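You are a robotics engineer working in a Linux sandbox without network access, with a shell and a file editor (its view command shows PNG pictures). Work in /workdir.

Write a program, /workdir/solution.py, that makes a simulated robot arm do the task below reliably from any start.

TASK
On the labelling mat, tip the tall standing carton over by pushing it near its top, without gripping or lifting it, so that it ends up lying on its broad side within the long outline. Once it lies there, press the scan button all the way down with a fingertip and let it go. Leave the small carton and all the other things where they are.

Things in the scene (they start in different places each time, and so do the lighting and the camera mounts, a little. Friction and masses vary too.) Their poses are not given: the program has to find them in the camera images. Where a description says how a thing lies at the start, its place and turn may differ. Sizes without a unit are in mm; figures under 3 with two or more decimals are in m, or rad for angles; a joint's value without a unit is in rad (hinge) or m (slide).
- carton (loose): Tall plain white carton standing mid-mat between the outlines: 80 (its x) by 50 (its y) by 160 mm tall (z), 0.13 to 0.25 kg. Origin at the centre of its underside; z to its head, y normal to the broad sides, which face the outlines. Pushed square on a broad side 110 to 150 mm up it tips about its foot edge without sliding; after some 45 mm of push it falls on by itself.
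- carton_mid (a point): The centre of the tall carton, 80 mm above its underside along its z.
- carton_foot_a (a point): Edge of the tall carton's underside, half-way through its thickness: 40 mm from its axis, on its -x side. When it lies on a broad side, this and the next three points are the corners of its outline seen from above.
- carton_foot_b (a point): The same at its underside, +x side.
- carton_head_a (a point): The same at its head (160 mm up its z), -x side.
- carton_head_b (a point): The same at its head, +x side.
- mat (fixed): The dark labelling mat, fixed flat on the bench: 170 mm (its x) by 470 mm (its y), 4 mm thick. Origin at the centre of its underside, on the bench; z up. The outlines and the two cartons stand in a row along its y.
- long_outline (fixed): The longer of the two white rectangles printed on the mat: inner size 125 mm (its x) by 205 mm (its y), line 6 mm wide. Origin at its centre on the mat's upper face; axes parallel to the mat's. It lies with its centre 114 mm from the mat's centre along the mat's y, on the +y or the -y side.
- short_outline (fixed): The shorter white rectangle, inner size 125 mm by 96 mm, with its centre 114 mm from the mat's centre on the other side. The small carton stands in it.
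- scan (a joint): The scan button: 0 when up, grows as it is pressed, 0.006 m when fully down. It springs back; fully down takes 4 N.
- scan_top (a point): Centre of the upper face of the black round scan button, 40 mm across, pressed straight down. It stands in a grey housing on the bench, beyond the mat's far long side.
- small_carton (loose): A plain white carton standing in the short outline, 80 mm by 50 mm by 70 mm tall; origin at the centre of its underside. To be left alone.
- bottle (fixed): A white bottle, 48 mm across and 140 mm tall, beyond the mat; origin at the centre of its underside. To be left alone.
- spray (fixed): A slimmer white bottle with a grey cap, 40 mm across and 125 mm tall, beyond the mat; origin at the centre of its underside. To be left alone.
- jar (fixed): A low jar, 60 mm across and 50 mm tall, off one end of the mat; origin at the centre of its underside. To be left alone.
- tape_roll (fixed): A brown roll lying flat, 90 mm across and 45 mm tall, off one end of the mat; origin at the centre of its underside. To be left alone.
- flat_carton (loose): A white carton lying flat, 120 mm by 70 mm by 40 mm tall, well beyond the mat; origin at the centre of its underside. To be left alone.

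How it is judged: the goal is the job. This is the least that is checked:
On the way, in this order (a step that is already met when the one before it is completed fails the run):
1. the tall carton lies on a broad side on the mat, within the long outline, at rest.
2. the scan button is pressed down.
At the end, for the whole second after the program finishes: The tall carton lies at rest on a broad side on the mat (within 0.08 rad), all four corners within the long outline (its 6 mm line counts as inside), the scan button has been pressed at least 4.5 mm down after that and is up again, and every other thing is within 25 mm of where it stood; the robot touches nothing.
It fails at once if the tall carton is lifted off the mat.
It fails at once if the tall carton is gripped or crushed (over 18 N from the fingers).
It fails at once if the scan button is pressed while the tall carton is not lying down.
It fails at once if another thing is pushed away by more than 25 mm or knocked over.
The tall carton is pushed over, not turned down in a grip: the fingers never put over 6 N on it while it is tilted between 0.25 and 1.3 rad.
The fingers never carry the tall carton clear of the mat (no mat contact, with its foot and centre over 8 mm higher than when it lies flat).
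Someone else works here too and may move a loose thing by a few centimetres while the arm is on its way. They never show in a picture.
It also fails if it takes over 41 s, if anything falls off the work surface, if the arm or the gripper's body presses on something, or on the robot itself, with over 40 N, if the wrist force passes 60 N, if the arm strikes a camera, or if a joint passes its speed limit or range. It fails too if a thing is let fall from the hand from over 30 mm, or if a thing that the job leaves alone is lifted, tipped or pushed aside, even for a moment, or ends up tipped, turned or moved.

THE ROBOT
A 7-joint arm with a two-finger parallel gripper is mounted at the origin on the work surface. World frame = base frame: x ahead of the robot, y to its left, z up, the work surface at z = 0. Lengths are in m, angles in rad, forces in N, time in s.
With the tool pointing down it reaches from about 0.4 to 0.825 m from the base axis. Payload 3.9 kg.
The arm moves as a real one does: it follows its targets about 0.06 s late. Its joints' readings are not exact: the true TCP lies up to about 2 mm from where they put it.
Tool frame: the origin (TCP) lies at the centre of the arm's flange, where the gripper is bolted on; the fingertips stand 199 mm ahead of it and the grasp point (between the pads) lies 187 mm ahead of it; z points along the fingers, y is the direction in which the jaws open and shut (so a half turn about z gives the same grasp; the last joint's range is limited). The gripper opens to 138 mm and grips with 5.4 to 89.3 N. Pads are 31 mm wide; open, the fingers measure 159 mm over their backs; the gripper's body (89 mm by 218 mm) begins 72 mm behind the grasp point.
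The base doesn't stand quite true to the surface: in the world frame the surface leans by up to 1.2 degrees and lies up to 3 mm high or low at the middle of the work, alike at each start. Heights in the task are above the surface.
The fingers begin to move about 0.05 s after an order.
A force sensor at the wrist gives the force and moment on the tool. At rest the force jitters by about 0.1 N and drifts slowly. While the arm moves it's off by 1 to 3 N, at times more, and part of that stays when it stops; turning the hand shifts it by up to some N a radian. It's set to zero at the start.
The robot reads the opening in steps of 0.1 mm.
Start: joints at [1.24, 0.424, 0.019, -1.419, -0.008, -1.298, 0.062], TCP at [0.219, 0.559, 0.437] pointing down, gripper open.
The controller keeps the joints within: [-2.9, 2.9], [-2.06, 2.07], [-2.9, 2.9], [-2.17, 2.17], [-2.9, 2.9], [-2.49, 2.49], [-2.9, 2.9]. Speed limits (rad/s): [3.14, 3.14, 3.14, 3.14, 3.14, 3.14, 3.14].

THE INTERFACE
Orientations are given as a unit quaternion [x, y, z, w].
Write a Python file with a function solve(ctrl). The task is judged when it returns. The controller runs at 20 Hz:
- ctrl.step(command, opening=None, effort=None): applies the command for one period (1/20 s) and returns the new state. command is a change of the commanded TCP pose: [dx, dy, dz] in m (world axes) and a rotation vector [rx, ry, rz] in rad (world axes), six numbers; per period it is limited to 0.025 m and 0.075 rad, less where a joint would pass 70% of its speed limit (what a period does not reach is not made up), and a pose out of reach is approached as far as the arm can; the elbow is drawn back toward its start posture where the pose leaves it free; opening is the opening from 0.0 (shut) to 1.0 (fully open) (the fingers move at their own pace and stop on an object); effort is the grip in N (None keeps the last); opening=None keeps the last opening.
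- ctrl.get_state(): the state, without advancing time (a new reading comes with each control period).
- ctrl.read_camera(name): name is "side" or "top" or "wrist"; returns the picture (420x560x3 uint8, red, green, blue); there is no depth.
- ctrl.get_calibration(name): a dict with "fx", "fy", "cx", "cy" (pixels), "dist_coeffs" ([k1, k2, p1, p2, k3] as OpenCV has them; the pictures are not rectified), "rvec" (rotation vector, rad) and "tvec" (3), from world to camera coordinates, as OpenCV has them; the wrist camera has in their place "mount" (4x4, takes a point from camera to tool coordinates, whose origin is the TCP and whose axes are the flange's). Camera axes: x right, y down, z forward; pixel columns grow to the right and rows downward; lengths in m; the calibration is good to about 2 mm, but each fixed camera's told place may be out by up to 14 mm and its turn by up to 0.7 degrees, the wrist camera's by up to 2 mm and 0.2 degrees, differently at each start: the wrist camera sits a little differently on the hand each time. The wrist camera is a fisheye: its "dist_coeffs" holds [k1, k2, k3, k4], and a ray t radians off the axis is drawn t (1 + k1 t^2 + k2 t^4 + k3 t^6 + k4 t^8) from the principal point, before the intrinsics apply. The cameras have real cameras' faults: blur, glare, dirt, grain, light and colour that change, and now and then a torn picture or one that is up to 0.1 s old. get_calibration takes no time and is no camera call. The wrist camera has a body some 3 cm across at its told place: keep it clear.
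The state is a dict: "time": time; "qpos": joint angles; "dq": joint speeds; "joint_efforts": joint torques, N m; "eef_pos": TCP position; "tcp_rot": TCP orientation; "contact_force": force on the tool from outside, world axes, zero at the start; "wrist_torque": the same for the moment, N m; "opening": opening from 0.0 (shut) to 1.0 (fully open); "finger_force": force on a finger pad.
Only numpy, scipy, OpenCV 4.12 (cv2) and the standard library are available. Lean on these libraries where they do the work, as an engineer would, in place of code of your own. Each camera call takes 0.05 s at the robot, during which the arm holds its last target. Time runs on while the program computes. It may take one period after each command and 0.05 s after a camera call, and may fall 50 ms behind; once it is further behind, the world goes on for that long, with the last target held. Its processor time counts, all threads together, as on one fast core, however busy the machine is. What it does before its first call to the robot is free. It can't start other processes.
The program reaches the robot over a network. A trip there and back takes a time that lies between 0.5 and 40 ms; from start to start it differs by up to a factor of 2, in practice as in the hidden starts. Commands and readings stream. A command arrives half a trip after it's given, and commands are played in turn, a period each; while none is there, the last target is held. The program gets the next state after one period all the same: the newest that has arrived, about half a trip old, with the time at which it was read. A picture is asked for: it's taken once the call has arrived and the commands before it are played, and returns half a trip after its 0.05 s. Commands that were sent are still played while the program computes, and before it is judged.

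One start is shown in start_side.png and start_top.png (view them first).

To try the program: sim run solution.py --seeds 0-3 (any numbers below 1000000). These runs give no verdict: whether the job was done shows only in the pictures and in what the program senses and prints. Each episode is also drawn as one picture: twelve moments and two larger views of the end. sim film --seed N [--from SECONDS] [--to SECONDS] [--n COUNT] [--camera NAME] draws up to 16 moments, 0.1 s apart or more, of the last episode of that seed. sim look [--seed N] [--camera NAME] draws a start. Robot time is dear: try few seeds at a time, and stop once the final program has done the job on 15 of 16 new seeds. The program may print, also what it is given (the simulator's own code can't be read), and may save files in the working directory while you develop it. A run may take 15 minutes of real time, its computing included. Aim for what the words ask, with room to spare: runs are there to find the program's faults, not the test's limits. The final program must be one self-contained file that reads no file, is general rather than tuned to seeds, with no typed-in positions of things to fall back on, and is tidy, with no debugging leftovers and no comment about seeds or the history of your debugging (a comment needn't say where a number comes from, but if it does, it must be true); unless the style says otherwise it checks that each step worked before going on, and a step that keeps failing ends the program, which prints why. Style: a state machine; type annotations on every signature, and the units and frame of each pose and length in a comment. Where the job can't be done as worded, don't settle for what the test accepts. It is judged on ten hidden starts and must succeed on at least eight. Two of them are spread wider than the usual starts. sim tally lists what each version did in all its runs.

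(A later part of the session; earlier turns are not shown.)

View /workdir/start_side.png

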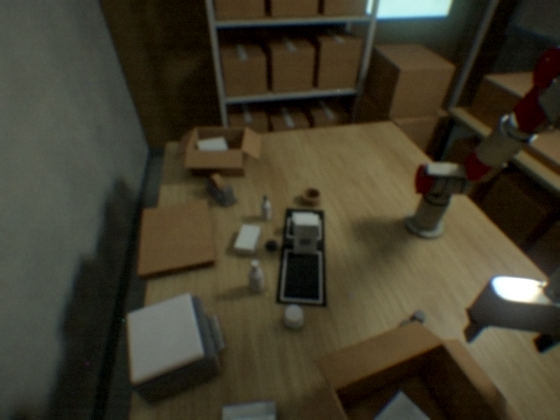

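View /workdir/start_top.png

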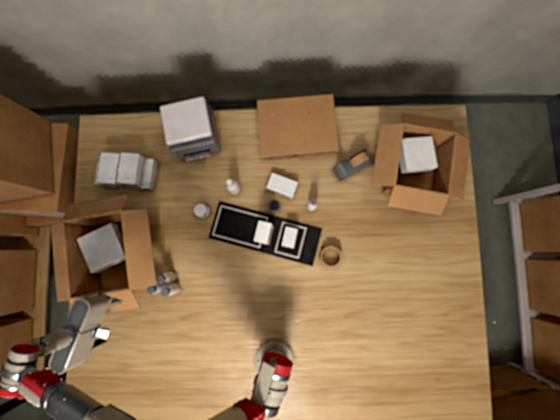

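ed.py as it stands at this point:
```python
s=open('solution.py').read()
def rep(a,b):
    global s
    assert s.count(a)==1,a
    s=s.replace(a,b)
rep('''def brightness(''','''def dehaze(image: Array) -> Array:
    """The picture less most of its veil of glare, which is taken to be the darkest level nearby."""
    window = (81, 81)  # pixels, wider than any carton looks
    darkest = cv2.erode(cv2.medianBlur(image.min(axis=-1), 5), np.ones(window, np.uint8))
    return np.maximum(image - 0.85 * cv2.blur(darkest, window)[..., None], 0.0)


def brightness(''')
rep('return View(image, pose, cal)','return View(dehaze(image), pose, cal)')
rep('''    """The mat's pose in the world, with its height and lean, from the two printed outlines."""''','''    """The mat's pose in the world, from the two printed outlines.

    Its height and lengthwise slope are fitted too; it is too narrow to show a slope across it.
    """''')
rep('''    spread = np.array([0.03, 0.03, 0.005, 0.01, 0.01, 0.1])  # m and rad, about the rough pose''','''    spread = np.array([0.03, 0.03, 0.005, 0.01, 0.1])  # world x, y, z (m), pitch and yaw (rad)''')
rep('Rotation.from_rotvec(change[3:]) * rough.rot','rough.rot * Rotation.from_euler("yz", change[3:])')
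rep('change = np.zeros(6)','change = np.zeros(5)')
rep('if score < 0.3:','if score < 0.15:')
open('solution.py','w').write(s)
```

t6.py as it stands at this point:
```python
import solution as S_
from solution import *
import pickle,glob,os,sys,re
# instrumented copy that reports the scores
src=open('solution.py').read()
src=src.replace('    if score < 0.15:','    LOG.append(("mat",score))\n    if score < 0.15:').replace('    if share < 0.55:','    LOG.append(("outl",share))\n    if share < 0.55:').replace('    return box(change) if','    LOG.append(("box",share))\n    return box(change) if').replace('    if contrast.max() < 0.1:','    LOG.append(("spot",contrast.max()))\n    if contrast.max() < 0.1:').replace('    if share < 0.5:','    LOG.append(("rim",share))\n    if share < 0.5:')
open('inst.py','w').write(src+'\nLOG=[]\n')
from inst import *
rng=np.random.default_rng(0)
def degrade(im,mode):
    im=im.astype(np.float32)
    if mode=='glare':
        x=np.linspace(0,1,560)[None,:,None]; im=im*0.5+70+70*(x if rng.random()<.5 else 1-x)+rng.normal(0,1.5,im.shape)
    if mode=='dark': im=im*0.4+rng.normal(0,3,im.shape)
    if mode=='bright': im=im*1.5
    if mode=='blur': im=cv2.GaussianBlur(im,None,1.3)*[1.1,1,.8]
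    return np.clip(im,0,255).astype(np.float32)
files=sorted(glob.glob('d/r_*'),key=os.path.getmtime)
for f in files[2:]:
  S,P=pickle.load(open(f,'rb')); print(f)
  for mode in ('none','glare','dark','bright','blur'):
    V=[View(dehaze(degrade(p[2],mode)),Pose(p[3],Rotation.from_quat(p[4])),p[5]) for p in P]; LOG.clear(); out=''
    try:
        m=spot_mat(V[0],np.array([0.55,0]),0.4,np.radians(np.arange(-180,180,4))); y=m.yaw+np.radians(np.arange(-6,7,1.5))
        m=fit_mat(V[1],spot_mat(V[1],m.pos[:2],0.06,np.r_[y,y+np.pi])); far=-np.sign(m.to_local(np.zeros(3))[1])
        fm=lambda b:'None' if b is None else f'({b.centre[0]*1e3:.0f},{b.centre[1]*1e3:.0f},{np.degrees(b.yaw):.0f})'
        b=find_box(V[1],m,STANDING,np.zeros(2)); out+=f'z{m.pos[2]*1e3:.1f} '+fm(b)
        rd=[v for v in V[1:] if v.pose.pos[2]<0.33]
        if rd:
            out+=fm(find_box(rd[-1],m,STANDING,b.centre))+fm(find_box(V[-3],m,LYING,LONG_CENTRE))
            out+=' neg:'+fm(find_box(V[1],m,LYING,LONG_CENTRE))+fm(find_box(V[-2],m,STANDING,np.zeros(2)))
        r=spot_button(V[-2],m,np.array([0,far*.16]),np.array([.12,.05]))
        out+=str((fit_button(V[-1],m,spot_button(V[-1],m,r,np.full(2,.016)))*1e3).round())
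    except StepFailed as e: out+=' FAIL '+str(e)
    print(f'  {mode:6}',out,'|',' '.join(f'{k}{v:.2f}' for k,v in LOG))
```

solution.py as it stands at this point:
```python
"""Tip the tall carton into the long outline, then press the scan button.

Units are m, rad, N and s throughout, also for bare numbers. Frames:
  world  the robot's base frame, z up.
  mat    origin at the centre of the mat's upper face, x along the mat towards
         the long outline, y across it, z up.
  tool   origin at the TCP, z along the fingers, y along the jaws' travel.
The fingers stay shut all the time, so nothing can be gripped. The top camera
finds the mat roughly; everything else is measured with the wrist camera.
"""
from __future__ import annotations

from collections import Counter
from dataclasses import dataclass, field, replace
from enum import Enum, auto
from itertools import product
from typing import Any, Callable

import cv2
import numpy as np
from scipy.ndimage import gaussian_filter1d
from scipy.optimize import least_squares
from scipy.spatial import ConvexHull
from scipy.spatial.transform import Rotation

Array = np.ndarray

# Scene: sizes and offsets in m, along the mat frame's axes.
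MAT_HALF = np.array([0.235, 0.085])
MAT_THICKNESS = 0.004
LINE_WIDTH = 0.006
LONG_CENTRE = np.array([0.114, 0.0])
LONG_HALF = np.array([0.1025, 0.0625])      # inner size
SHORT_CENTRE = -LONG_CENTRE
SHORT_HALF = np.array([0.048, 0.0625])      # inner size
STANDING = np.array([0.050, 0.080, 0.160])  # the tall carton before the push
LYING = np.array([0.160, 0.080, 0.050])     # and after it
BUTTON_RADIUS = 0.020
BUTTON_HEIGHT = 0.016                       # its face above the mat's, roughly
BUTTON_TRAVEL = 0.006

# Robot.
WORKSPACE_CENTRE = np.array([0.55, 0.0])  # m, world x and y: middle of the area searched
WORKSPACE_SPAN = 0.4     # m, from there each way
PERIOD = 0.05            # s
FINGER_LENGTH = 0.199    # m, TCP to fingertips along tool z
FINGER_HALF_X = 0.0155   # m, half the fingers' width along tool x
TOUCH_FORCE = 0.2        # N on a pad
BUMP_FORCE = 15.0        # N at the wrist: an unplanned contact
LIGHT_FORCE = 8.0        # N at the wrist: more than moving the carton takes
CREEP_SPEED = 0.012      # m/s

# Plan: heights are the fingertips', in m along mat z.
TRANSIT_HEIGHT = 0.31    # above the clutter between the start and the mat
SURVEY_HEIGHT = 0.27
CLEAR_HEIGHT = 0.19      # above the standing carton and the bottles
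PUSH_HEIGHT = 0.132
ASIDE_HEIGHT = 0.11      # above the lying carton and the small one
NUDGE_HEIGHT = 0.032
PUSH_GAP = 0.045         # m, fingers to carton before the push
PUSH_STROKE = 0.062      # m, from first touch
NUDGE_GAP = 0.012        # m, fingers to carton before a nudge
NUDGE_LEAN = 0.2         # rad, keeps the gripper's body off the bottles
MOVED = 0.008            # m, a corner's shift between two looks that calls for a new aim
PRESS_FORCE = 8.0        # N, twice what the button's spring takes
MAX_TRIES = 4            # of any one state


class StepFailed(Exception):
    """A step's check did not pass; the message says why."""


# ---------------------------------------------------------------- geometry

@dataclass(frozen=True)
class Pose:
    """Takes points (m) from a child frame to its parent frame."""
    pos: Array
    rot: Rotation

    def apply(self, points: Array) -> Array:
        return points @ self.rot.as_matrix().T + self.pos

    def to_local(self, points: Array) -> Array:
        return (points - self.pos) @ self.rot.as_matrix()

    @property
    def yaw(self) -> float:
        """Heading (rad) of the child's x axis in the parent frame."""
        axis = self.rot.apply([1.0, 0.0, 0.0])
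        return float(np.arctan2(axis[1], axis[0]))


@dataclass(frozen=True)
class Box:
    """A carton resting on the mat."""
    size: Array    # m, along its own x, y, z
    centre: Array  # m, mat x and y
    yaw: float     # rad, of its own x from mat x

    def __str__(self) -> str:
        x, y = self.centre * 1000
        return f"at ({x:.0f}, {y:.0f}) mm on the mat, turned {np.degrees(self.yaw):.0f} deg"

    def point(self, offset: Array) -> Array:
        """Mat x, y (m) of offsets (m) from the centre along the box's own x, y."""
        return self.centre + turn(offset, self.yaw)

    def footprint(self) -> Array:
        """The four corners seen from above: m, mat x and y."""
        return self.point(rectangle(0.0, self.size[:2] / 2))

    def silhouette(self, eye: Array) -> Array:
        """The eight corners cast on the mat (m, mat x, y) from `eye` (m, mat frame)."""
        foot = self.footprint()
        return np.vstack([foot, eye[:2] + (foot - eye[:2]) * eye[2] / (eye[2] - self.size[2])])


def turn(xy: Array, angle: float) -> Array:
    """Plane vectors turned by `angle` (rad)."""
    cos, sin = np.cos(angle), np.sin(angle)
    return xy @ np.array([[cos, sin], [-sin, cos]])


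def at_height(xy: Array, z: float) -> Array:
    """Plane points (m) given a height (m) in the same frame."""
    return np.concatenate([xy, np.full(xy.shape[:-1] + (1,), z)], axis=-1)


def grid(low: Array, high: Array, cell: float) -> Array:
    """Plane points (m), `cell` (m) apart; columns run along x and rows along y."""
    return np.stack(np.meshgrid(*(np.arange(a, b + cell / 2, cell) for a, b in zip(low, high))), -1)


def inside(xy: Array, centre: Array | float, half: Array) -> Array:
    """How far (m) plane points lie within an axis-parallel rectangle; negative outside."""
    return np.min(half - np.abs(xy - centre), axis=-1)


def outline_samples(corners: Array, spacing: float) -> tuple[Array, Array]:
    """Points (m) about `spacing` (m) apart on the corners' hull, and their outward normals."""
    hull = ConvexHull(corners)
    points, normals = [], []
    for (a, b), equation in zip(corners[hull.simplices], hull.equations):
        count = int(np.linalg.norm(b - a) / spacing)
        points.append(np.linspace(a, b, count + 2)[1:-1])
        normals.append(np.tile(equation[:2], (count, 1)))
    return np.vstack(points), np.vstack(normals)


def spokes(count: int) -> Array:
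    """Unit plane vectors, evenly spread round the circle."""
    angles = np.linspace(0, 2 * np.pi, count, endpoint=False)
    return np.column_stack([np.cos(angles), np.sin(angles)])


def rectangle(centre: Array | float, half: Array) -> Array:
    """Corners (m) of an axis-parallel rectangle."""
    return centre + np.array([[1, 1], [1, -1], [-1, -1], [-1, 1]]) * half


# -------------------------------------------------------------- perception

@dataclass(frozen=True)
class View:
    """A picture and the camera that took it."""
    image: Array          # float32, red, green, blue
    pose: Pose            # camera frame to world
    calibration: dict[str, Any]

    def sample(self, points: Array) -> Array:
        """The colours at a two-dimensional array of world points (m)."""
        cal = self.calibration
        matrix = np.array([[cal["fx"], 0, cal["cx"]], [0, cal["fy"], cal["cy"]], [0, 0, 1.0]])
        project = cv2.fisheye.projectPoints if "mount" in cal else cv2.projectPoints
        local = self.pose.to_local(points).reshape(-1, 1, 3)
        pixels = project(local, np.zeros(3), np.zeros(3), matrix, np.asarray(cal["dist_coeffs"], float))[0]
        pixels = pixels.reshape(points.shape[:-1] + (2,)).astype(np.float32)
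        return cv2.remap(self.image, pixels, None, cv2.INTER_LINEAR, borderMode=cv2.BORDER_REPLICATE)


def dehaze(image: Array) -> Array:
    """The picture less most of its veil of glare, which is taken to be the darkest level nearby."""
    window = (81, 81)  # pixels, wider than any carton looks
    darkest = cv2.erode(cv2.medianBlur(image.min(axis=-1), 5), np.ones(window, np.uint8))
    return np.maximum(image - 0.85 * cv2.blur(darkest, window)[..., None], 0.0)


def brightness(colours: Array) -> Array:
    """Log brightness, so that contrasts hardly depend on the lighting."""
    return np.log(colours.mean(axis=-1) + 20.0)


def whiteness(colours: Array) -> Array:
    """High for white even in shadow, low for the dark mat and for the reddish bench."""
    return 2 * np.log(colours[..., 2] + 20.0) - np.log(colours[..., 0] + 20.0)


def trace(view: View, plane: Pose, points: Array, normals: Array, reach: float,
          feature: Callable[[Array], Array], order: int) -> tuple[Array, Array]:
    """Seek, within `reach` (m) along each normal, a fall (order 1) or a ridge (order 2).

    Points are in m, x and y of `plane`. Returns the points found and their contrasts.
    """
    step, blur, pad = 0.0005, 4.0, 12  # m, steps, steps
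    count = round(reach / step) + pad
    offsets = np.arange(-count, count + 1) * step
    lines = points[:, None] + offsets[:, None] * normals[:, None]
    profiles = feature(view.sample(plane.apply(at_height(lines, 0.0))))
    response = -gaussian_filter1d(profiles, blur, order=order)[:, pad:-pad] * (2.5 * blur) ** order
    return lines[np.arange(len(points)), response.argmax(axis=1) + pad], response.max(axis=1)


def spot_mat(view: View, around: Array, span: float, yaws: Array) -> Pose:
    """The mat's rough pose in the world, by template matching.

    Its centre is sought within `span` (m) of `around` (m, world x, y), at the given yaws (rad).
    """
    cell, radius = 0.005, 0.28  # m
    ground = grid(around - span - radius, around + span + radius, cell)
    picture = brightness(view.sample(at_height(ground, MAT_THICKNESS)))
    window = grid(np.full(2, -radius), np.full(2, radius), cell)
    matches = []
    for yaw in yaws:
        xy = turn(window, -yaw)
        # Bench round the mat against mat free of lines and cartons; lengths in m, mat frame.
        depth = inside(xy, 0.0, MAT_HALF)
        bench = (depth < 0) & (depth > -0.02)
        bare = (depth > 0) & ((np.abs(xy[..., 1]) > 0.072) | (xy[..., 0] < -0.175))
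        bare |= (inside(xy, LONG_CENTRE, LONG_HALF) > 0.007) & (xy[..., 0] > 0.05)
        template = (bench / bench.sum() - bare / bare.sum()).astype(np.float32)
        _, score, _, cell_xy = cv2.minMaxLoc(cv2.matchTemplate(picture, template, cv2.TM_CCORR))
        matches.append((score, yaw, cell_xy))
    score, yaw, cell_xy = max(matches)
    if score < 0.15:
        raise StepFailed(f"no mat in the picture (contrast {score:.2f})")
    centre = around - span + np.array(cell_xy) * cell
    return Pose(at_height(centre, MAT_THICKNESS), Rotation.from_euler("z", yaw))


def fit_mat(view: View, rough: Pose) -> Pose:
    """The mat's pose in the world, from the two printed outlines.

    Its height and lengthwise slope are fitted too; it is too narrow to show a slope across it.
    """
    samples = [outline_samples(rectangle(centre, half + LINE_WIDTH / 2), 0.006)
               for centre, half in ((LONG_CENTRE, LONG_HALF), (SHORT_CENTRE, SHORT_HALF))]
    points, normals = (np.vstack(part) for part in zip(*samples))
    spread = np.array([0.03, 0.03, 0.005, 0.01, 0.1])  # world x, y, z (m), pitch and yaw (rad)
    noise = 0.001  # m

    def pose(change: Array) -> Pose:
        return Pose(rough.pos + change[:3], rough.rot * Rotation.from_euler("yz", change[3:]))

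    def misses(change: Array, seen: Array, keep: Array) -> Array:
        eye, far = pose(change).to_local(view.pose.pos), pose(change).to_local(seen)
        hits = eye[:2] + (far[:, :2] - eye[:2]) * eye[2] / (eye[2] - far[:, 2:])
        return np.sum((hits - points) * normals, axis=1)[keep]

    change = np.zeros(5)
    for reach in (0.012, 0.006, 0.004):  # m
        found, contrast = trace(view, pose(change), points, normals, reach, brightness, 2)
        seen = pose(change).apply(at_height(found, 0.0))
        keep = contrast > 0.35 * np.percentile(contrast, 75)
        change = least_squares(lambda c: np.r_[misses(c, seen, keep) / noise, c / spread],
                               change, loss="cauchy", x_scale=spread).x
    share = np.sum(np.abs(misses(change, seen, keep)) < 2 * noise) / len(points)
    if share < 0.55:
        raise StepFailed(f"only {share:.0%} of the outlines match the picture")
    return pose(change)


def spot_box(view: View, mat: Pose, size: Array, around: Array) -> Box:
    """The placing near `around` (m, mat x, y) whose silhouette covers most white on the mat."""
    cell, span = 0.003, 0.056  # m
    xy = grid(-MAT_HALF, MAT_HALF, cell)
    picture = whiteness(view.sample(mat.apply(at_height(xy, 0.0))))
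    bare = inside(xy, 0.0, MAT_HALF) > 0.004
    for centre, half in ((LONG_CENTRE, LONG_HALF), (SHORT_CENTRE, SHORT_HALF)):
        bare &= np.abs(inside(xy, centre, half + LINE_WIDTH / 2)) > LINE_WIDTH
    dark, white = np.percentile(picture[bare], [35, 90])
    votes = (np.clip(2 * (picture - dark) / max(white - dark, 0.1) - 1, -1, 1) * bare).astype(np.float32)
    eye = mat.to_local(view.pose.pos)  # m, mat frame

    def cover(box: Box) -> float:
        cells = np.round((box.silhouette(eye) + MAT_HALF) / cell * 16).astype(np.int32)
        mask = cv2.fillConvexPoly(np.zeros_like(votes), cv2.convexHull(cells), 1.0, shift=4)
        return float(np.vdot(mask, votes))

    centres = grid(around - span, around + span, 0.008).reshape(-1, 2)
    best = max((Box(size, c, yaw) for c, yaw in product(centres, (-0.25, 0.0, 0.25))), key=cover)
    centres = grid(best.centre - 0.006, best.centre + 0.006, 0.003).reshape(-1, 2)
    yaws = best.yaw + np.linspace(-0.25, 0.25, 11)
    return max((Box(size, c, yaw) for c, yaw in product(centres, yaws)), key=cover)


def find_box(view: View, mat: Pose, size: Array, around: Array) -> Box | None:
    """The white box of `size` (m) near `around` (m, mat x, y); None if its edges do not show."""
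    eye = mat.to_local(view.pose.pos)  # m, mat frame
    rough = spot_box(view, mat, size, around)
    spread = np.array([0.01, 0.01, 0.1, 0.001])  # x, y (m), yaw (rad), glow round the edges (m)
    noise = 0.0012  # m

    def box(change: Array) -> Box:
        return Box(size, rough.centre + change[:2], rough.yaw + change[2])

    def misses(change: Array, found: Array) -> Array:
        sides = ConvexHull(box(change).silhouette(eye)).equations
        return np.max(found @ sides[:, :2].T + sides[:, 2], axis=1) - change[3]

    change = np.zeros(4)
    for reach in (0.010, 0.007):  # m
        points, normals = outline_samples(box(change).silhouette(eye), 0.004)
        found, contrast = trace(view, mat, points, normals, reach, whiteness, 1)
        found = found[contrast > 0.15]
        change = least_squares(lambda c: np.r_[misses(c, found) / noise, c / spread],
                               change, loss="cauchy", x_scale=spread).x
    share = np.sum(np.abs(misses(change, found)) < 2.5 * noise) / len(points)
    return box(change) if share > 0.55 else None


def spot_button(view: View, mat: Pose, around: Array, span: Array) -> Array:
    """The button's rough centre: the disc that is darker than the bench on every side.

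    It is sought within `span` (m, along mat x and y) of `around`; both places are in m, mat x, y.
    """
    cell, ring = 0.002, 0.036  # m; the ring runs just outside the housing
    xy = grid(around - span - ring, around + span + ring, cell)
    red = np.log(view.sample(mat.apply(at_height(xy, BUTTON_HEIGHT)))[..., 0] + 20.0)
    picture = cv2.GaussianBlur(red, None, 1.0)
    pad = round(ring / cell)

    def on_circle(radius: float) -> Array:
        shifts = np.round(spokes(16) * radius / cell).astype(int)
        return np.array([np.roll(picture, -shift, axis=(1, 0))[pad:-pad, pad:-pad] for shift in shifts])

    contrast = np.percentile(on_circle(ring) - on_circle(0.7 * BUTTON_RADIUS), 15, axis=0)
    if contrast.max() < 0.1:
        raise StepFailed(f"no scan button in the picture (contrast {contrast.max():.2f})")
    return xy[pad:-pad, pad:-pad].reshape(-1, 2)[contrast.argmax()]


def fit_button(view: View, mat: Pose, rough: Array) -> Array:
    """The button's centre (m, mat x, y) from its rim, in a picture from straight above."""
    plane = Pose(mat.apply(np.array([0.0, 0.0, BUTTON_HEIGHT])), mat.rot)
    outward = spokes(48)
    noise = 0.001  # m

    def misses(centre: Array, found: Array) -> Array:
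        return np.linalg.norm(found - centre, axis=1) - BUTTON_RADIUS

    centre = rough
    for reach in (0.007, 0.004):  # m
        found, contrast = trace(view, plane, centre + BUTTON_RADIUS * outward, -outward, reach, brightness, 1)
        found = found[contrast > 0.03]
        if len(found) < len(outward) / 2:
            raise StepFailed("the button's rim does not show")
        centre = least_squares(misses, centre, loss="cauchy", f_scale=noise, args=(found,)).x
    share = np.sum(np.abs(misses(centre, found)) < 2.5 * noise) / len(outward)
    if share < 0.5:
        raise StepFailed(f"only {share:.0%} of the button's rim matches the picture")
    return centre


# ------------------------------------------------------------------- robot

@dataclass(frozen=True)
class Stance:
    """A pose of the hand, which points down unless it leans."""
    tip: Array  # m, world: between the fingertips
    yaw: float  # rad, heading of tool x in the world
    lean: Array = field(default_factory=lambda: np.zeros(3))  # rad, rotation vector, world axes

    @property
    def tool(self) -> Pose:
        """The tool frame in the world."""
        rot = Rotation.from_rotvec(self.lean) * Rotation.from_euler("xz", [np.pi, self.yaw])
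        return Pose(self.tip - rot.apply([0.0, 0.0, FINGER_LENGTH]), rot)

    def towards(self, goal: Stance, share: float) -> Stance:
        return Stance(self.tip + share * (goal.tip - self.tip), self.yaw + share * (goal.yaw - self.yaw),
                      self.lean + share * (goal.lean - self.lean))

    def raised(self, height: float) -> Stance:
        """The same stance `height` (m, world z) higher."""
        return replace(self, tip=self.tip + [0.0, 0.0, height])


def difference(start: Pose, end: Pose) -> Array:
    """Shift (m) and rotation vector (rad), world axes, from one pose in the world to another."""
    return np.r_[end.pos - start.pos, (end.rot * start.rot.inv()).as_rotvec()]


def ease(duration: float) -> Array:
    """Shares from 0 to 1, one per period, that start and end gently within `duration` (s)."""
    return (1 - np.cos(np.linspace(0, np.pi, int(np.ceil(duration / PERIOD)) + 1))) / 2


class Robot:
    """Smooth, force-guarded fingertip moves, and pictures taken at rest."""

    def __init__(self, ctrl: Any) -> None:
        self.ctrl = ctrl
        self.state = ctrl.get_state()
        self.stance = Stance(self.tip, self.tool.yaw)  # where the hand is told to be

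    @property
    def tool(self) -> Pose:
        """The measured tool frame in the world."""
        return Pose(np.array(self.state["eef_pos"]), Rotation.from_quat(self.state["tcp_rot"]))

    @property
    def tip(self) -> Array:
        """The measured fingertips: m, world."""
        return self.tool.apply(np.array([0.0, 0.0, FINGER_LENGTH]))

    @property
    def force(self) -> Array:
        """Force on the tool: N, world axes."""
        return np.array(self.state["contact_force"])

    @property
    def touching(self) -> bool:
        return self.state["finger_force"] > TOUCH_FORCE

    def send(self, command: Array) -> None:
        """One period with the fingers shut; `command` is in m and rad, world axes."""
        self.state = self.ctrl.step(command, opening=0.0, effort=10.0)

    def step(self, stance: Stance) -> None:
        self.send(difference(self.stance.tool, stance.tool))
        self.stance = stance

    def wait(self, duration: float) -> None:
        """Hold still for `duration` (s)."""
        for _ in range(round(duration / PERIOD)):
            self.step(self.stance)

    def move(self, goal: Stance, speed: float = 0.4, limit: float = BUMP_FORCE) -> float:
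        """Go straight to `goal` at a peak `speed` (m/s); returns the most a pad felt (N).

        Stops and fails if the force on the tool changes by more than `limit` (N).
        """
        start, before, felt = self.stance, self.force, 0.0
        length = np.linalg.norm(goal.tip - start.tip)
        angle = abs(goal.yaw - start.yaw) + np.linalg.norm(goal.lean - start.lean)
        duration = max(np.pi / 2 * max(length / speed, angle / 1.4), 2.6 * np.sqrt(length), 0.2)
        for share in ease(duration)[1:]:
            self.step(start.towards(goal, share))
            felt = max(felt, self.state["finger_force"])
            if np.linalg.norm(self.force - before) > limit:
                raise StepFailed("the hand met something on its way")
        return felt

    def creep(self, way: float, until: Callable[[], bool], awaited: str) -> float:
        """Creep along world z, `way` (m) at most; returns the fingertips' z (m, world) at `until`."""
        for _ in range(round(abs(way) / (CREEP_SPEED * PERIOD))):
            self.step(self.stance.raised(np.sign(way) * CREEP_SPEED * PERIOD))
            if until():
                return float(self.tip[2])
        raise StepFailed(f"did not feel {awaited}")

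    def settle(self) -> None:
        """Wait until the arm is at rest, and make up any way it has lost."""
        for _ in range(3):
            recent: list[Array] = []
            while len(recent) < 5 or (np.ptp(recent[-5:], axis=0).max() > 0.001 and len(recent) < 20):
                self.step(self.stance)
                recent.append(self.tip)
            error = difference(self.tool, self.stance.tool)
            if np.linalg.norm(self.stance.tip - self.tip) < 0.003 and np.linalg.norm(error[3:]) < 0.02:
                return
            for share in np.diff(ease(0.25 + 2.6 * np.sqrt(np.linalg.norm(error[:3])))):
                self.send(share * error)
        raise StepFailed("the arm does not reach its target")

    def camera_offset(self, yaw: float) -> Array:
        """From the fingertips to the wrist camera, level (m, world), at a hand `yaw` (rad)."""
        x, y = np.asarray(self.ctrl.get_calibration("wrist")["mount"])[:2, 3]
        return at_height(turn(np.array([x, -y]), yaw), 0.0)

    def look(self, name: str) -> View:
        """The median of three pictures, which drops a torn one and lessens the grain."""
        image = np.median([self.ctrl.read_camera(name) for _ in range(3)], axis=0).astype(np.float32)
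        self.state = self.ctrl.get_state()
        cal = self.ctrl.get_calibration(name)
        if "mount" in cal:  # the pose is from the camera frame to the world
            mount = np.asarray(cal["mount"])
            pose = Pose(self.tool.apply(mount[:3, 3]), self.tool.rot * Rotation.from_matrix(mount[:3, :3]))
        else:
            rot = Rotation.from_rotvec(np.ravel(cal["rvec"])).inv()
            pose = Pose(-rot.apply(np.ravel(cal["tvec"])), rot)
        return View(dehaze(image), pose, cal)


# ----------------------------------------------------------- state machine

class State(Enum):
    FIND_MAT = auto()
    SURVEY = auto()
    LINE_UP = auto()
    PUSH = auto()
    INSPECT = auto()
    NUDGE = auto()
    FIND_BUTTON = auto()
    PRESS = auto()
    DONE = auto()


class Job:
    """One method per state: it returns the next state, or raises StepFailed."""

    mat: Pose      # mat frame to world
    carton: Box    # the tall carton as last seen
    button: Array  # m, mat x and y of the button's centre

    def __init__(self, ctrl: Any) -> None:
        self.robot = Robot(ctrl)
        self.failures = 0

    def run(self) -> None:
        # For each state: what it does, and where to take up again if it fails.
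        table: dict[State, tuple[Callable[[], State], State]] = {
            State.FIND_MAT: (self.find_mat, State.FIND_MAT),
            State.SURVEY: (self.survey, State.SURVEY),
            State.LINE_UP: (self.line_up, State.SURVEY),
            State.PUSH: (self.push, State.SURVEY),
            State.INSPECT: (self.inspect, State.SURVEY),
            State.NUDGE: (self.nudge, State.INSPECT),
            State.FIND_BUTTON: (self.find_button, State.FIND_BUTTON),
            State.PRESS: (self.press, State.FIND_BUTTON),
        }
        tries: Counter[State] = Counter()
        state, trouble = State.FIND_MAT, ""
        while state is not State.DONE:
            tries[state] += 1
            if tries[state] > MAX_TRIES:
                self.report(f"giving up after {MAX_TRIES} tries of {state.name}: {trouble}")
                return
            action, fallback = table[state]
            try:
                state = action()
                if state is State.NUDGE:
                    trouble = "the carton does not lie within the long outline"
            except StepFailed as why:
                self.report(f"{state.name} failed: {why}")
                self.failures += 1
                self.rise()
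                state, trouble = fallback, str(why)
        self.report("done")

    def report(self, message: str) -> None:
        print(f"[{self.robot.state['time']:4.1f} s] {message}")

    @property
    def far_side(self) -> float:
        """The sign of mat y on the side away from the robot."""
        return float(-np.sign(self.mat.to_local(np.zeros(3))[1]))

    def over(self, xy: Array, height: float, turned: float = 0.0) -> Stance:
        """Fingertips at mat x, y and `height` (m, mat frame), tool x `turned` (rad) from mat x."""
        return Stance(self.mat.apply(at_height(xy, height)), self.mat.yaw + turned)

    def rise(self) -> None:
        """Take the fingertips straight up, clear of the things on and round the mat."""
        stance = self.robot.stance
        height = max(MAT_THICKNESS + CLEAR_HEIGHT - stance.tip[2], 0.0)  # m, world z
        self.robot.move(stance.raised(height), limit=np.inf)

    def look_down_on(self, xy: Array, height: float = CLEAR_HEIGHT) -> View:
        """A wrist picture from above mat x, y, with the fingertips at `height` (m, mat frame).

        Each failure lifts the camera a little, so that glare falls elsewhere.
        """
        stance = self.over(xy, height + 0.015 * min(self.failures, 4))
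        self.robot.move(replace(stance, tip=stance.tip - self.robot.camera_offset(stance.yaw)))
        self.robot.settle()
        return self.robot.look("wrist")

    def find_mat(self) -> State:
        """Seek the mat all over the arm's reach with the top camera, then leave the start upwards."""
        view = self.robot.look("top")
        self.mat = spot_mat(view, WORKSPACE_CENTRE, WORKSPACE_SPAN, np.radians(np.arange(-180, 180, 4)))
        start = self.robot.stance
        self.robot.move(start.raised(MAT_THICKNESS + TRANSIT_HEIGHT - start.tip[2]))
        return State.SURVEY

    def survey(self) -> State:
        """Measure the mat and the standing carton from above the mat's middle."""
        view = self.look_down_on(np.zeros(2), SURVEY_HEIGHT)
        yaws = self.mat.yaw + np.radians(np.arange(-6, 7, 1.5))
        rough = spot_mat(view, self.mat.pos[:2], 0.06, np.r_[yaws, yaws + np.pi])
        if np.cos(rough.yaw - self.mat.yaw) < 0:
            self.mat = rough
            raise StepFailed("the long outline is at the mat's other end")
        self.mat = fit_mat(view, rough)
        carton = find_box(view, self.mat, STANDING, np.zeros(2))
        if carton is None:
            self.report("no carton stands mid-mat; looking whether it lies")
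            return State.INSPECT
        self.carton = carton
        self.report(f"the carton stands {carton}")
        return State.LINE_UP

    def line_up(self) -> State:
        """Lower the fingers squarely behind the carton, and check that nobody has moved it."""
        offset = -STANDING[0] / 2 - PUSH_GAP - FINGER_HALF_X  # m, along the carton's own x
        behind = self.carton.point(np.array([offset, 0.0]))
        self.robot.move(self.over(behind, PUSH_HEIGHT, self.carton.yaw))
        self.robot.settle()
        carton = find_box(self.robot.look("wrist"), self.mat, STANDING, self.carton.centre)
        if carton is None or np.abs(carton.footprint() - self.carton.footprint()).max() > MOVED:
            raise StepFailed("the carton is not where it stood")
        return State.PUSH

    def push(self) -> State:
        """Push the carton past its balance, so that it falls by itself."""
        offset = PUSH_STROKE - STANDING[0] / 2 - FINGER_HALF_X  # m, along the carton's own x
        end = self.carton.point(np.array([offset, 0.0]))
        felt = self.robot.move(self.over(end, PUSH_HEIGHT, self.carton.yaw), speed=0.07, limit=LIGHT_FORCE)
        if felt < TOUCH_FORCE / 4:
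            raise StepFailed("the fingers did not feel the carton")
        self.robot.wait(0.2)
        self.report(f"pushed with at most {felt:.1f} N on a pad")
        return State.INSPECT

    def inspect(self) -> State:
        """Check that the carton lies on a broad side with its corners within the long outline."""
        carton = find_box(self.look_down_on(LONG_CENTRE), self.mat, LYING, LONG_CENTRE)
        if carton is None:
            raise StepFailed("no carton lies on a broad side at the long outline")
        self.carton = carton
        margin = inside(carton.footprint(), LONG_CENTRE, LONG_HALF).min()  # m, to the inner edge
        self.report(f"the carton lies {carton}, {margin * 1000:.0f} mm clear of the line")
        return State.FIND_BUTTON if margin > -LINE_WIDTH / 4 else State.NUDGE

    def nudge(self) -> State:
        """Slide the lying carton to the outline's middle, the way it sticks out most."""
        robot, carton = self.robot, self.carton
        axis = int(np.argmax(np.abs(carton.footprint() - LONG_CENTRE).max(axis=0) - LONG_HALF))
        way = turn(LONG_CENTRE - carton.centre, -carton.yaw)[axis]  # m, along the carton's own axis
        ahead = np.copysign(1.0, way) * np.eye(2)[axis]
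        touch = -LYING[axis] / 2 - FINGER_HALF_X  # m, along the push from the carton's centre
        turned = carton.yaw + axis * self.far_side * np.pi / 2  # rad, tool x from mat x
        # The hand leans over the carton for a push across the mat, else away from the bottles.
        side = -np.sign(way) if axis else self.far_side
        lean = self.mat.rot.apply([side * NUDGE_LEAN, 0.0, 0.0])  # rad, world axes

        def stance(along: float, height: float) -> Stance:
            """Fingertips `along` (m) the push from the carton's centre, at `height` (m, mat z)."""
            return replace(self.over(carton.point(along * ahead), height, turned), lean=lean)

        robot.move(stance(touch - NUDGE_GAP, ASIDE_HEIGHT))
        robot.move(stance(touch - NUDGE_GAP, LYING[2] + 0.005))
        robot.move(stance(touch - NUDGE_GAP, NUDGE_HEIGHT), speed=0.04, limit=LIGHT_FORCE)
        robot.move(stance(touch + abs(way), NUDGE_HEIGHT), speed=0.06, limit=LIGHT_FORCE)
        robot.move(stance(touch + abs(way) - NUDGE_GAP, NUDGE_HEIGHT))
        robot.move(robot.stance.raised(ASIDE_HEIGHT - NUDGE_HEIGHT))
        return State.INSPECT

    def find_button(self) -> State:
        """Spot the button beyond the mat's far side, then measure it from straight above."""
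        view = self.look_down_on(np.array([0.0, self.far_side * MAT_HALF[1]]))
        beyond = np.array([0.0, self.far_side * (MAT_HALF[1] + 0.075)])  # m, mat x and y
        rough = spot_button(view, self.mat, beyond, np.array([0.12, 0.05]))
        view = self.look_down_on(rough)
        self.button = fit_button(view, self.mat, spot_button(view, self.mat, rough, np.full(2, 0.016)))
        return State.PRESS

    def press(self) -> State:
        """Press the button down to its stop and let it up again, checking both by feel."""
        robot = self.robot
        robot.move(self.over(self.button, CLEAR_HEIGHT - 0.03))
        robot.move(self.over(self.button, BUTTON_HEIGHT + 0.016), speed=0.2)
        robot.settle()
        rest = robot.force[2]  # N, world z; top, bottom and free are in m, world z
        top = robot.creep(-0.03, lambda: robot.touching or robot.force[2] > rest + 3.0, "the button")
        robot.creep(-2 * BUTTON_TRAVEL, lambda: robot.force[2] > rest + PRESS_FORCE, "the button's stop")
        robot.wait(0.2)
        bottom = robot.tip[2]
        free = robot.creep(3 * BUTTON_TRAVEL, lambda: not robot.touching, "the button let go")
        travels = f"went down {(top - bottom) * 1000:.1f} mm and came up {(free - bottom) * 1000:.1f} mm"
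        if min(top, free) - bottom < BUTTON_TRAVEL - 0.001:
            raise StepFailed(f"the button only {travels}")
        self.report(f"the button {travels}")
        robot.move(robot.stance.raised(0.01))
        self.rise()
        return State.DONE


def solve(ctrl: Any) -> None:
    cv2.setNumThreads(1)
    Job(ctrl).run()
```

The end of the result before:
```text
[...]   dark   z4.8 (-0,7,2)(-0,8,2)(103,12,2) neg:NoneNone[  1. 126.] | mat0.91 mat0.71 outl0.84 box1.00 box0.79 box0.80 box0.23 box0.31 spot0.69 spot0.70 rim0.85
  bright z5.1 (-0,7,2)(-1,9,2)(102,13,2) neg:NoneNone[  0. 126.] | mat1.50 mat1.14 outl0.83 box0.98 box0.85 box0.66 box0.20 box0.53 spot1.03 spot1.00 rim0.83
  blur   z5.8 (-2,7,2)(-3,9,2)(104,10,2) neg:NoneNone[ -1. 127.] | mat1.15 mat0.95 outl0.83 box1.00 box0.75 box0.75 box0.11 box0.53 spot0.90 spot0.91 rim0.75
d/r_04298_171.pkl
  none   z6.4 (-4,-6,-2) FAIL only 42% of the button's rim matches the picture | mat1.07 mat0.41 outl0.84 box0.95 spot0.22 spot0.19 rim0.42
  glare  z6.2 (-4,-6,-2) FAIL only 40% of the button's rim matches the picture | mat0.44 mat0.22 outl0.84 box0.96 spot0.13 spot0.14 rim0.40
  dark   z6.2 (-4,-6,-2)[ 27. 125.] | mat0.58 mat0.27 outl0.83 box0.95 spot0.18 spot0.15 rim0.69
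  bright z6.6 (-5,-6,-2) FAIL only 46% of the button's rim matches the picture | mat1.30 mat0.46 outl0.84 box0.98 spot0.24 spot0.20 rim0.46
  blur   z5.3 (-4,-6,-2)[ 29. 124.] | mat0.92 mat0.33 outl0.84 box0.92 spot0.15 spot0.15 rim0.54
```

```bash
cd /workdir; cat > ed.py <<'E'
s=open('solution.py').read()
def rep(a,b):
    global s
    assert s.count(a)==1,a
    s=s.replace(a,b)
a=s.index('def fit_button'); b=s.index('# ------------------------------------------------------------------- robot')
s=s[:a]+'''def fit_button(view: View, mat: Pose, rough: Array) -> Array:
    """The button's centre (m, mat x, y) from its rim and its housing's, seen from straight above."""
    cell, span, band = 0.001, 0.01, 0.004  # m
    radius = HOUSING_RADIUS + band
    xy = grid(rough - span - radius, rough + span + radius, cell)
    picture = redness(view.sample(mat.apply(at_height(xy, BUTTON_HEIGHT))))
    distance = np.linalg.norm(grid(np.full(2, -radius), np.full(2, radius), cell), axis=-1)
    template = np.zeros(distance.shape, np.float32)
    for rim, sign in product((BUTTON_RADIUS, HOUSING_RADIUS), (-1, 1)):
        ring = np.abs(distance - rim - sign * band / 2) < band / 2
        template += sign * ring / ring.sum()
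    best = cv2.minMaxLoc(cv2.matchTemplate(picture, template, cv2.TM_CCORR))[3]
    return rough - span + np.array(best) * cell


'''+s[b:]
rep('''    red = np.log(view.sample(mat.apply(at_height(xy, BUTTON_HEIGHT)))[..., 0] + 20.0)
    picture = cv2.GaussianBlur(red, None, 1.0)
''','''    picture = cv2.GaussianBlur(redness(view.sample(mat.apply(at_height(xy, BUTTON_HEIGHT)))), None, 1.0)
''')
rep('def trace(','''def redness(colours: Array) -> Array:
    """Log of red, in which the bench stands out most from the button and its housing."""
    return np.log(colours[..., 0] + 20.0)


def trace(''')
rep('cell, ring = 0.002, 0.036  # m; the ring runs just outside the housing','cell, ring = 0.002, HOUSING_RADIUS + 0.008  # m')
rep('BUTTON_HEIGHT = 0.016 ','HOUSING_RADIUS = 0.028\nBUTTON_HEIGHT = 0.016 ')
rep('contrast.max() < 0.1:','contrast.max() < 0.06:')
rep('''    for centre, half in ((LONG_CENTRE, LONG_HALF), (SHORT_CENTRE, SHORT_HALF)):
        bare &= np.abs(inside(xy, centre, half + LINE_WIDTH / 2)) > LINE_WIDTH
''','')
rep('bare = inside(xy, 0.0, MAT_HALF) > 0.004','bare = (inside(xy, 0.0, MAT_HALF) > 0.004) & (from_lines(xy) > 0.003)')
rep('''    samples = [outline_samples(rectangle(centre, half + LINE_WIDTH / 2), 0.006)
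               for centre, half in ((LONG_CENTRE, LONG_HALF), (SHORT_CENTRE, SHORT_HALF))]''','''    samples = [outline_samples(rectangle(centre, half + LINE_WIDTH / 2), 0.006) for centre, half in OUTLINES]''')
rep('STANDING = np','OUTLINES = ((LONG_CENTRE, LONG_HALF), (SHORT_CENTRE, SHORT_HALF))\nSTANDING = np')
rep('def outline_samples(','''def from_lines(xy: Array) -> Array:
    """How far (m) points (m, mat x, y) lie from the nearest printed line; negative on one."""
    to_middle = [np.abs(inside(xy, centre, half + LINE_WIDTH / 2)) for centre, half in OUTLINES]
    return np.min(to_middle, axis=0) - LINE_WIDTH / 2


def outline_samples(''')
rep('''    for reach in (0.010, 0.007):  # m
        points, normals = outline_samples(box(change).silhouette(eye), 0.004)
''','''    for reach in (0.009, 0.007):  # m
        points, normals = outline_samples(box(change).silhouette(eye), 0.004)
        clear = from_lines(points + 0.002 * normals) > 0.003  # an edge next to a line merges with it
        points, normals = points[clear], normals[clear]
''')
rep('''        found, contrast = trace(view, mat, points, normals, reach, whiteness, 1)
''','''        if len(points) < 20:
            return None
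        found, contrast = trace(view, mat, points, normals, reach, whiteness, 1)
''')
rep('found[contrast > 0.15]','found[contrast > 0.1]')
rep('if share > 0.55 else','if share > 0.58 else')
open('solution.py','w').write(s)
t=open('t6.py').read()
t=t.replace('''.replace('    if contrast.max() < 0.1:','    LOG.append(("spot",contrast.max()))\\n    if contrast.max() < 0.1:')''','''.replace('    if contrast.max() < 0.06:','    LOG.append(("spot",contrast.max()));pp=xy[pad:-pad,pad:-pad];dd=np.linalg.norm(pp-pp.reshape(-1,2)[contrast.argmax()],axis=-1)>0.025\\n    if dd.sum()>200: LOG.append(("2nd",contrast[dd].max()))\\n    if contrast.max() < 0.06:')''')
t=t.replace("        r=spot_button(V[-2]","        if len(V)>7 and len(S)>600: out+=' off:'+fm(find_box(V[4],m,LYING,LONG_CENTRE))\n        r=spot_button(V[-2]")
open('t6.py','w').write(t)
E
python3 ed.py; python3 t6.py
```

```text
d/r_04277_423.pkl
  none   z8.0 (-4,2,1)(-4,2,1)(102,5,1) neg:NoneNone[   8. -127.] | mat0.93 mat1.11 outl0.79 box1.00 box0.85 box1.00 box0.14 box0.17 spot0.64 2nd0.09 spot0.80
  glare  z6.1 (-3,2,1)(-3,2,1)(103,6,1) neg:NoneNone[   9. -127.] | mat0.60 mat0.68 outl0.81 box1.00 box0.85 box1.00 box0.18 box0.19 spot0.45 2nd0.06 spot0.55
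  dark   z6.5 (-3,2,1)(-3,2,1)(102,6,1) neg:NoneNone[   8. -126.] | mat0.69 mat0.80 outl0.82 box1.00 box0.82 box1.00 box0.26 box0.29 spot0.54 2nd0.10 spot0.62
  bright z11.0 (-8,1,1)(-8,1,1)(100,4,1) neg:NoneNone[   6. -127.] | mat0.60 mat1.09 outl0.74 box1.00 box0.84 box1.00 box0.19 box0.21 spot0.52 2nd0.06 spot0.63
  blur   z7.1 (-6,2,1)(-6,2,1)(103,5,1) neg:NoneNone[   9. -127.] | mat0.69 mat0.98 outl0.83 box0.94 box0.86 box1.00 box0.19 box0.23 spot0.60 2nd0.10 spot0.75
d/r_08277_438.pkl
  none   z5.6 (-3,6,-2)(-3,6,-2)(101,3,-2) neg:NoneNone[ 18. 135.] | mat1.17 mat0.92 outl0.83 box1.00 box1.00 box1.00 box0.17 box0.21 spot1.02 2nd0.19 spot0.92
  glare  z5.3 (-3,6,-2)(-3,6,-2)(101,3,-2) neg:NoneNone[ 18. 135.] | mat0.71 mat0.50 outl0.83 box1.00 box1.00 box1.00 box0.15 box0.18 spot0.51 2nd0.11 spot0.56
  dark   z5.2 (-3,6,-2)(-3,6,-2)(101,3,-2) neg:NoneNone[ 18. 135.] | mat0.84 mat0.62 outl0.83 box1.00 box0.97 box0.99 box0.31 box0.32 spot0.65 2nd0.12 spot0.67
  bright z5.4 (-2,6,-2)(-3,6,-2)(101,3,-2) neg:NoneNone[ 18. 135.] | mat1.21 mat1.04 outl0.81 box1.00 box1.00 box1.00 box0.19 box0.21 spot1.16 2nd0.20 spot1.00
  blur   z6.1 (-4,5,-2)(-4,5,-2)(101,3,-2) neg:NoneNone[ 18. 136.] | mat1.07 mat0.88 outl0.82 box1.00 box1.00 box1.00 box0.16 box0.31 spot1.04 2nd0.18 spot0.91
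d/r_04164_454.pkl
  none   z8.4 (-3,1,-0)(-3,4,-0)(100,2,-0) neg:NoneNone[-49. 133.] | mat1.07 mat1.10 outl0.80 box1.00 box0.83 box1.00 box0.25 box0.26 spot1.03 2nd0.17 spot0.96
  glare  z8.3 (-3,1,-0)(-3,4,0)(100,2,0) neg:NoneNone[-49. 133.] | mat0.62 mat0.64 outl0.81 box1.00 box0.78 box1.00 box0.23 box0.41 spot0.67 2nd0.11 spot0.64
  dark   z8.3 (-3,1,-0)(-3,1,0)(100,2,0) neg:NoneNone[-49. 133.] | mat0.75 mat0.74 outl0.81 box0.99 box0.78 box1.00 box0.31 box0.57 spot0.79 2nd0.15 spot0.75
  bright z10.5 (-6,1,-0)(-6,5,-0)(99,2,0) neg:NoneNone[-50. 132.] | mat1.17 mat1.19 outl0.74 box1.00 box0.85 box1.00 box0.22 box0.25 spot0.96 2nd0.15 spot0.90
  blur   z7.9 (-3,0,-0)(-4,4,-0)(100,2,0) neg:NoneNone[-48. 133.] | mat0.97 mat0.99 outl0.84 box0.93 box0.86 box1.00 box0.13 box0.37 spot1.00 2nd0.17 spot0.91
d/r_06081_467.pkl
  none   z8.9 (-1,-3,-0)(-1,-3,-0)(103,-2,-0) neg:NoneNone[-46. 133.] | mat1.15 mat0.92 outl0.86 box1.00 box1.00 box1.00 box0.28 box0.21 spot0.77 2nd0.29 spot0.73
  glare  z8.1 (-0,-3,-0)(-0,-3,-0)(103,-2,-0) neg:NoneNone[-45. 133.] | mat0.70 mat0.50 outl0.86 box1.00 box1.00 box1.00 box0.25 box0.26 spot0.46 2nd0.19 spot0.44
  dark   z8.5 (-1,-3,-0)(-1,-3,-0)(103,-2,-0) neg:NoneNone[-45. 133.] | mat0.83 mat0.61 outl0.86 box1.00 box1.00 box0.99 box0.39 box0.28 spot0.55 2nd0.23 spot0.56
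  bright z9.2 (-1,-3,-0)(-1,-3,-0)(103,-2,-0) neg:NoneNone[-46. 133.] | mat1.20 mat1.04 outl0.84 box1.00 box1.00 box1.00 box0.10 box0.25 spot0.85 2nd0.31 spot0.80
  blur   z9.7 (-3,-3,-0)(-3,-3,-0)(103,-2,-0) neg:NoneNone[-48. 132.] | mat1.00 mat0.82 outl0.85 box1.00 box1.00 box1.00 box0.22 box0.23 spot0.76 2nd0.27 spot0.72
d/r_04930_418.pkl
  none   z9.8 (-5,-9,-1)(-5,-9,-1)(102,-8,-1) neg:NoneNone[  -1. -134.] | mat1.01 mat0.91 outl0.78 box1.00 box0.96 box1.00 box0.19 box0.17 spot0.69 2nd0.34 spot0.78
  glare  z9.3 (-5,-9,-0)(-6,-9,-1)(102,-8,-1) neg:NoneNone[  -1. -134.] | mat0.60 mat0.53 outl0.82 box1.00 box0.98 box1.00 box0.16 box0.21 spot0.46 2nd0.25 spot0.51
  dark   z9.3 (-6,-9,-1)(-6,-9,-1)(102,-8,-1) neg:NoneNone[  -1. -133.] | mat0.72 mat0.63 outl0.81 box1.00 box0.94 box1.00 box0.33 box0.29 spot0.54 2nd0.27 spot0.59
  bright z7.1 (-1,-10,-0)(-1,-11,-1)(105,-9,-1) neg:NoneNone[   1. -135.] | mat1.09 mat0.97 outl0.71 box1.00 box0.78 box1.00 box0.21 box0.20 spot0.59 2nd0.22 spot0.74
  blur   z7.9 (-3,-8,-1)(-4,-9,-0)(104,-6,-0) neg:NoneNone[   1. -132.] | mat0.88 mat0.80 outl0.81 box1.00 box0.99 box1.00 box0.15 box0.23 spot0.64 2nd0.35 spot0.75
d/r_07377_412.pkl
  none   z6.6 (-1,-5,-2)(-1,-5,-2)(102,-5,-2) neg:NoneNone[   7. -135.] | mat0.94 mat0.81 outl0.85 box1.00 box0.94 box1.00 box0.25 box0.21 spot0.48 2nd0.42 spot0.82
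  glare  z6.5 (-1,-5,-2)(-1,-6,-2)(102,-6,-1) neg:NoneNone[   7. -135.] | mat0.52 mat0.44 outl0.85 box1.00 box0.90 box1.00 box0.18 box0.24 spot0.33 2nd0.32 spot0.42
  dark   z6.6 (-1,-5,-1)(-1,-6,-2)(102,-6,-1) neg:NoneNone[   6. -136.] | mat0.64 mat0.53 outl0.85 box0.98 box0.92 box0.99 box0.33 box0.27 spot0.37 2nd0.32 spot0.50
  bright z6.8 (-1,-5,-2)(-1,-5,-2)(102,-5,-1) neg:NoneNone[   7. -135.] | mat1.05 mat0.91 outl0.84 box1.00 box0.93 box1.00 box0.21 box0.21 spot0.52 2nd0.39 spot0.92
  blur   z7.2 (-2,-5,-2)(-2,-5,-1)(103,-5,-1) neg:NoneNone[   7. -134.] | mat0.83 mat0.72 outl0.85 box1.00 box0.96 box1.00 box0.15 box0.22 spot0.49 2nd0.41 spot0.76
d/r_07377_734.pkl
  none   z6.4 (-0,-5,-2)(-2,-6,-2)(104,2,-1) neg:NoneNone off:(103,-35,-1)[   7. -133.] | mat0.94 mat0.81 outl0.84 box1.00 box0.93 box1.00 box0.25 box0.31 box1.00 spot0.63 2nd0.22 spot0.67
  glare  z6.3 (-1,-5,-2)(-2,-6,-2)(103,1,-1) neg:NoneNone off:(102,-35,-1)[   7. -132.] | mat0.52 mat0.45 outl0.84 box1.00 box0.94 box1.00 box0.20 box0.18 box1.00 spot0.41 2nd0.16 spot0.44
  dark   z6.4 (-1,-5,-1)(-2,-6,-2)(103,1,-1) neg:NoneNone off:(102,-35,-1)[   7. -133.] | mat0.64 mat0.53 outl0.84 box0.98 box0.92 box1.00 box0.39 box0.34 box1.00 spot0.47 2nd0.19 spot0.52
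  bright z6.3 (-0,-5,-2)(-2,-6,-2)(104,1,-1) neg:NoneNone off:(103,-35,-1)[   7. -133.] | mat1.05 mat0.91 outl0.84 box1.00 box0.93 box1.00 box0.23 box0.25 box1.00 spot0.68 2nd0.22 spot0.73
  blur   z7.4 (-2,-5,-1)(-3,-6,-2)(103,1,-1) neg:NoneNone off:(102,-35,-2)[   8. -131.] | mat0.83 mat0.72 outl0.86 box1.00 box0.96 box1.00 box0.20 box0.27 box1.00 spot0.57 2nd0.22 spot0.62
d/r_06081_689.pkl
  none   z8.8 (-1,-3,-0)(-1,-3,-0)(115,-1,-0) neg:NoneNone off:(146,-1,0)[-47. 133.] | mat1.15 mat0.94 outl0.85 box1.00 box1.00 box1.00 box0.18 box0.35 box1.00 spot0.75 2nd0.36 spot0.77
  glare  z8.1 (-0,-3,-0)(-1,-3,-0)(115,-1,-0) neg:NoneNone off:(146,-1,0)[-47. 133.] | mat0.68 mat0.50 outl0.86 box1.00 box1.00 box1.00 box0.15 box0.26 box1.00 spot0.42 2nd0.23 spot0.47
  dark   z8.2 (-1,-3,-0)(-1,-3,-0)(115,-1,-0) neg:NoneNone off:(146,-1,0)[-47. 133.] | mat0.83 mat0.62 outl0.86 box1.00 box1.00 box1.00 box0.29 box0.39 box0.99 spot0.54 2nd0.28 spot0.57
  bright z9.0 (-1,-3,-0)(-1,-3,-0)(115,-1,-0) neg:NoneNone off:(146,-1,0)[-47. 133.] | mat1.20 mat1.06 outl0.86 box1.00 box1.00 box1.00 box0.20 box0.27 box1.00 spot0.82 2nd0.38 spot0.84
  blur   z9.7 (-3,-3,-0)(-3,-2,-0)(114,-1,-0) neg:NoneNone off:(146,-1,0)[-49. 132.] | mat1.00 mat0.85 outl0.85 box1.00 box1.00 box1.00 box0.17 box0.36 box1.00 spot0.74 2nd0.33 spot0.73
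d/r_03287_479.pkl
  none   z4.7 (0,7,2)(-0,9,2)(104,11,2) neg:NoneNone[  3. 126.] | mat1.35 mat1.03 outl0.83 box1.00 box0.86 box1.00 box0.21 box0.55 spot0.95 2nd0.22 spot0.92
  glare  z5.2 (-0,7,2)(-1,7,2)(104,12,2) neg:NoneNone[  2. 126.] | mat0.73 mat0.58 outl0.84 box1.00 box0.82 box1.00 box0.22 box0.46 spot0.60 2nd0.14 spot0.59
  dark   z4.8 (-0,7,2)(-0,6,2)(104,12,2) neg:NoneNone[  3. 126.] | mat0.91 mat0.71 outl0.84 box1.00 box0.82 box1.00 box0.30 box0.42 spot0.69 2nd0.17 spot0.70
  bright z5.1 (-0,7,2)(-1,9,2)(104,11,2) neg:NoneNone[  2. 126.] | mat1.50 mat1.14 outl0.83 box1.00 box0.87 box1.00 box0.25 box0.36 spot1.03 2nd0.24 spot1.00
  blur   z5.8 (-2,7,2)(-3,9,2)(105,10,2) neg:NoneNone[  2. 126.] | mat1.15 mat0.95 outl0.83 box1.00 box0.87 box1.00 box0.20 box0.44 spot0.90 2nd0.20 spot0.91
d/r_04298_171.pkl
  none   z6.4 (-4,-6,-2)[ 27. 124.] | mat1.07 mat0.41 outl0.84 box1.00 spot0.22 2nd0.12 spot0.19
  glare  z6.2 (-4,-6,-2)[ 27. 124.] | mat0.44 mat0.22 outl0.84 box1.00 spot0.13 2nd0.10 spot0.14
  dark   z6.2 (-4,-6,-2)[ 20. 117.] | mat0.58 mat0.27 outl0.83 box0.99 spot0.18 2nd0.11 spot0.15
  bright z6.6 (-5,-6,-2)[ 27. 124.] | mat1.30 mat0.46 outl0.84 box1.00 spot0.24 2nd0.09 spot0.20
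  blur   z5.3 (-4,-6,-2)[ 26. 120.] | mat0.92 mat0.33 outl0.84 box1.00 spot0.15 2nd0.10 spot0.15
```

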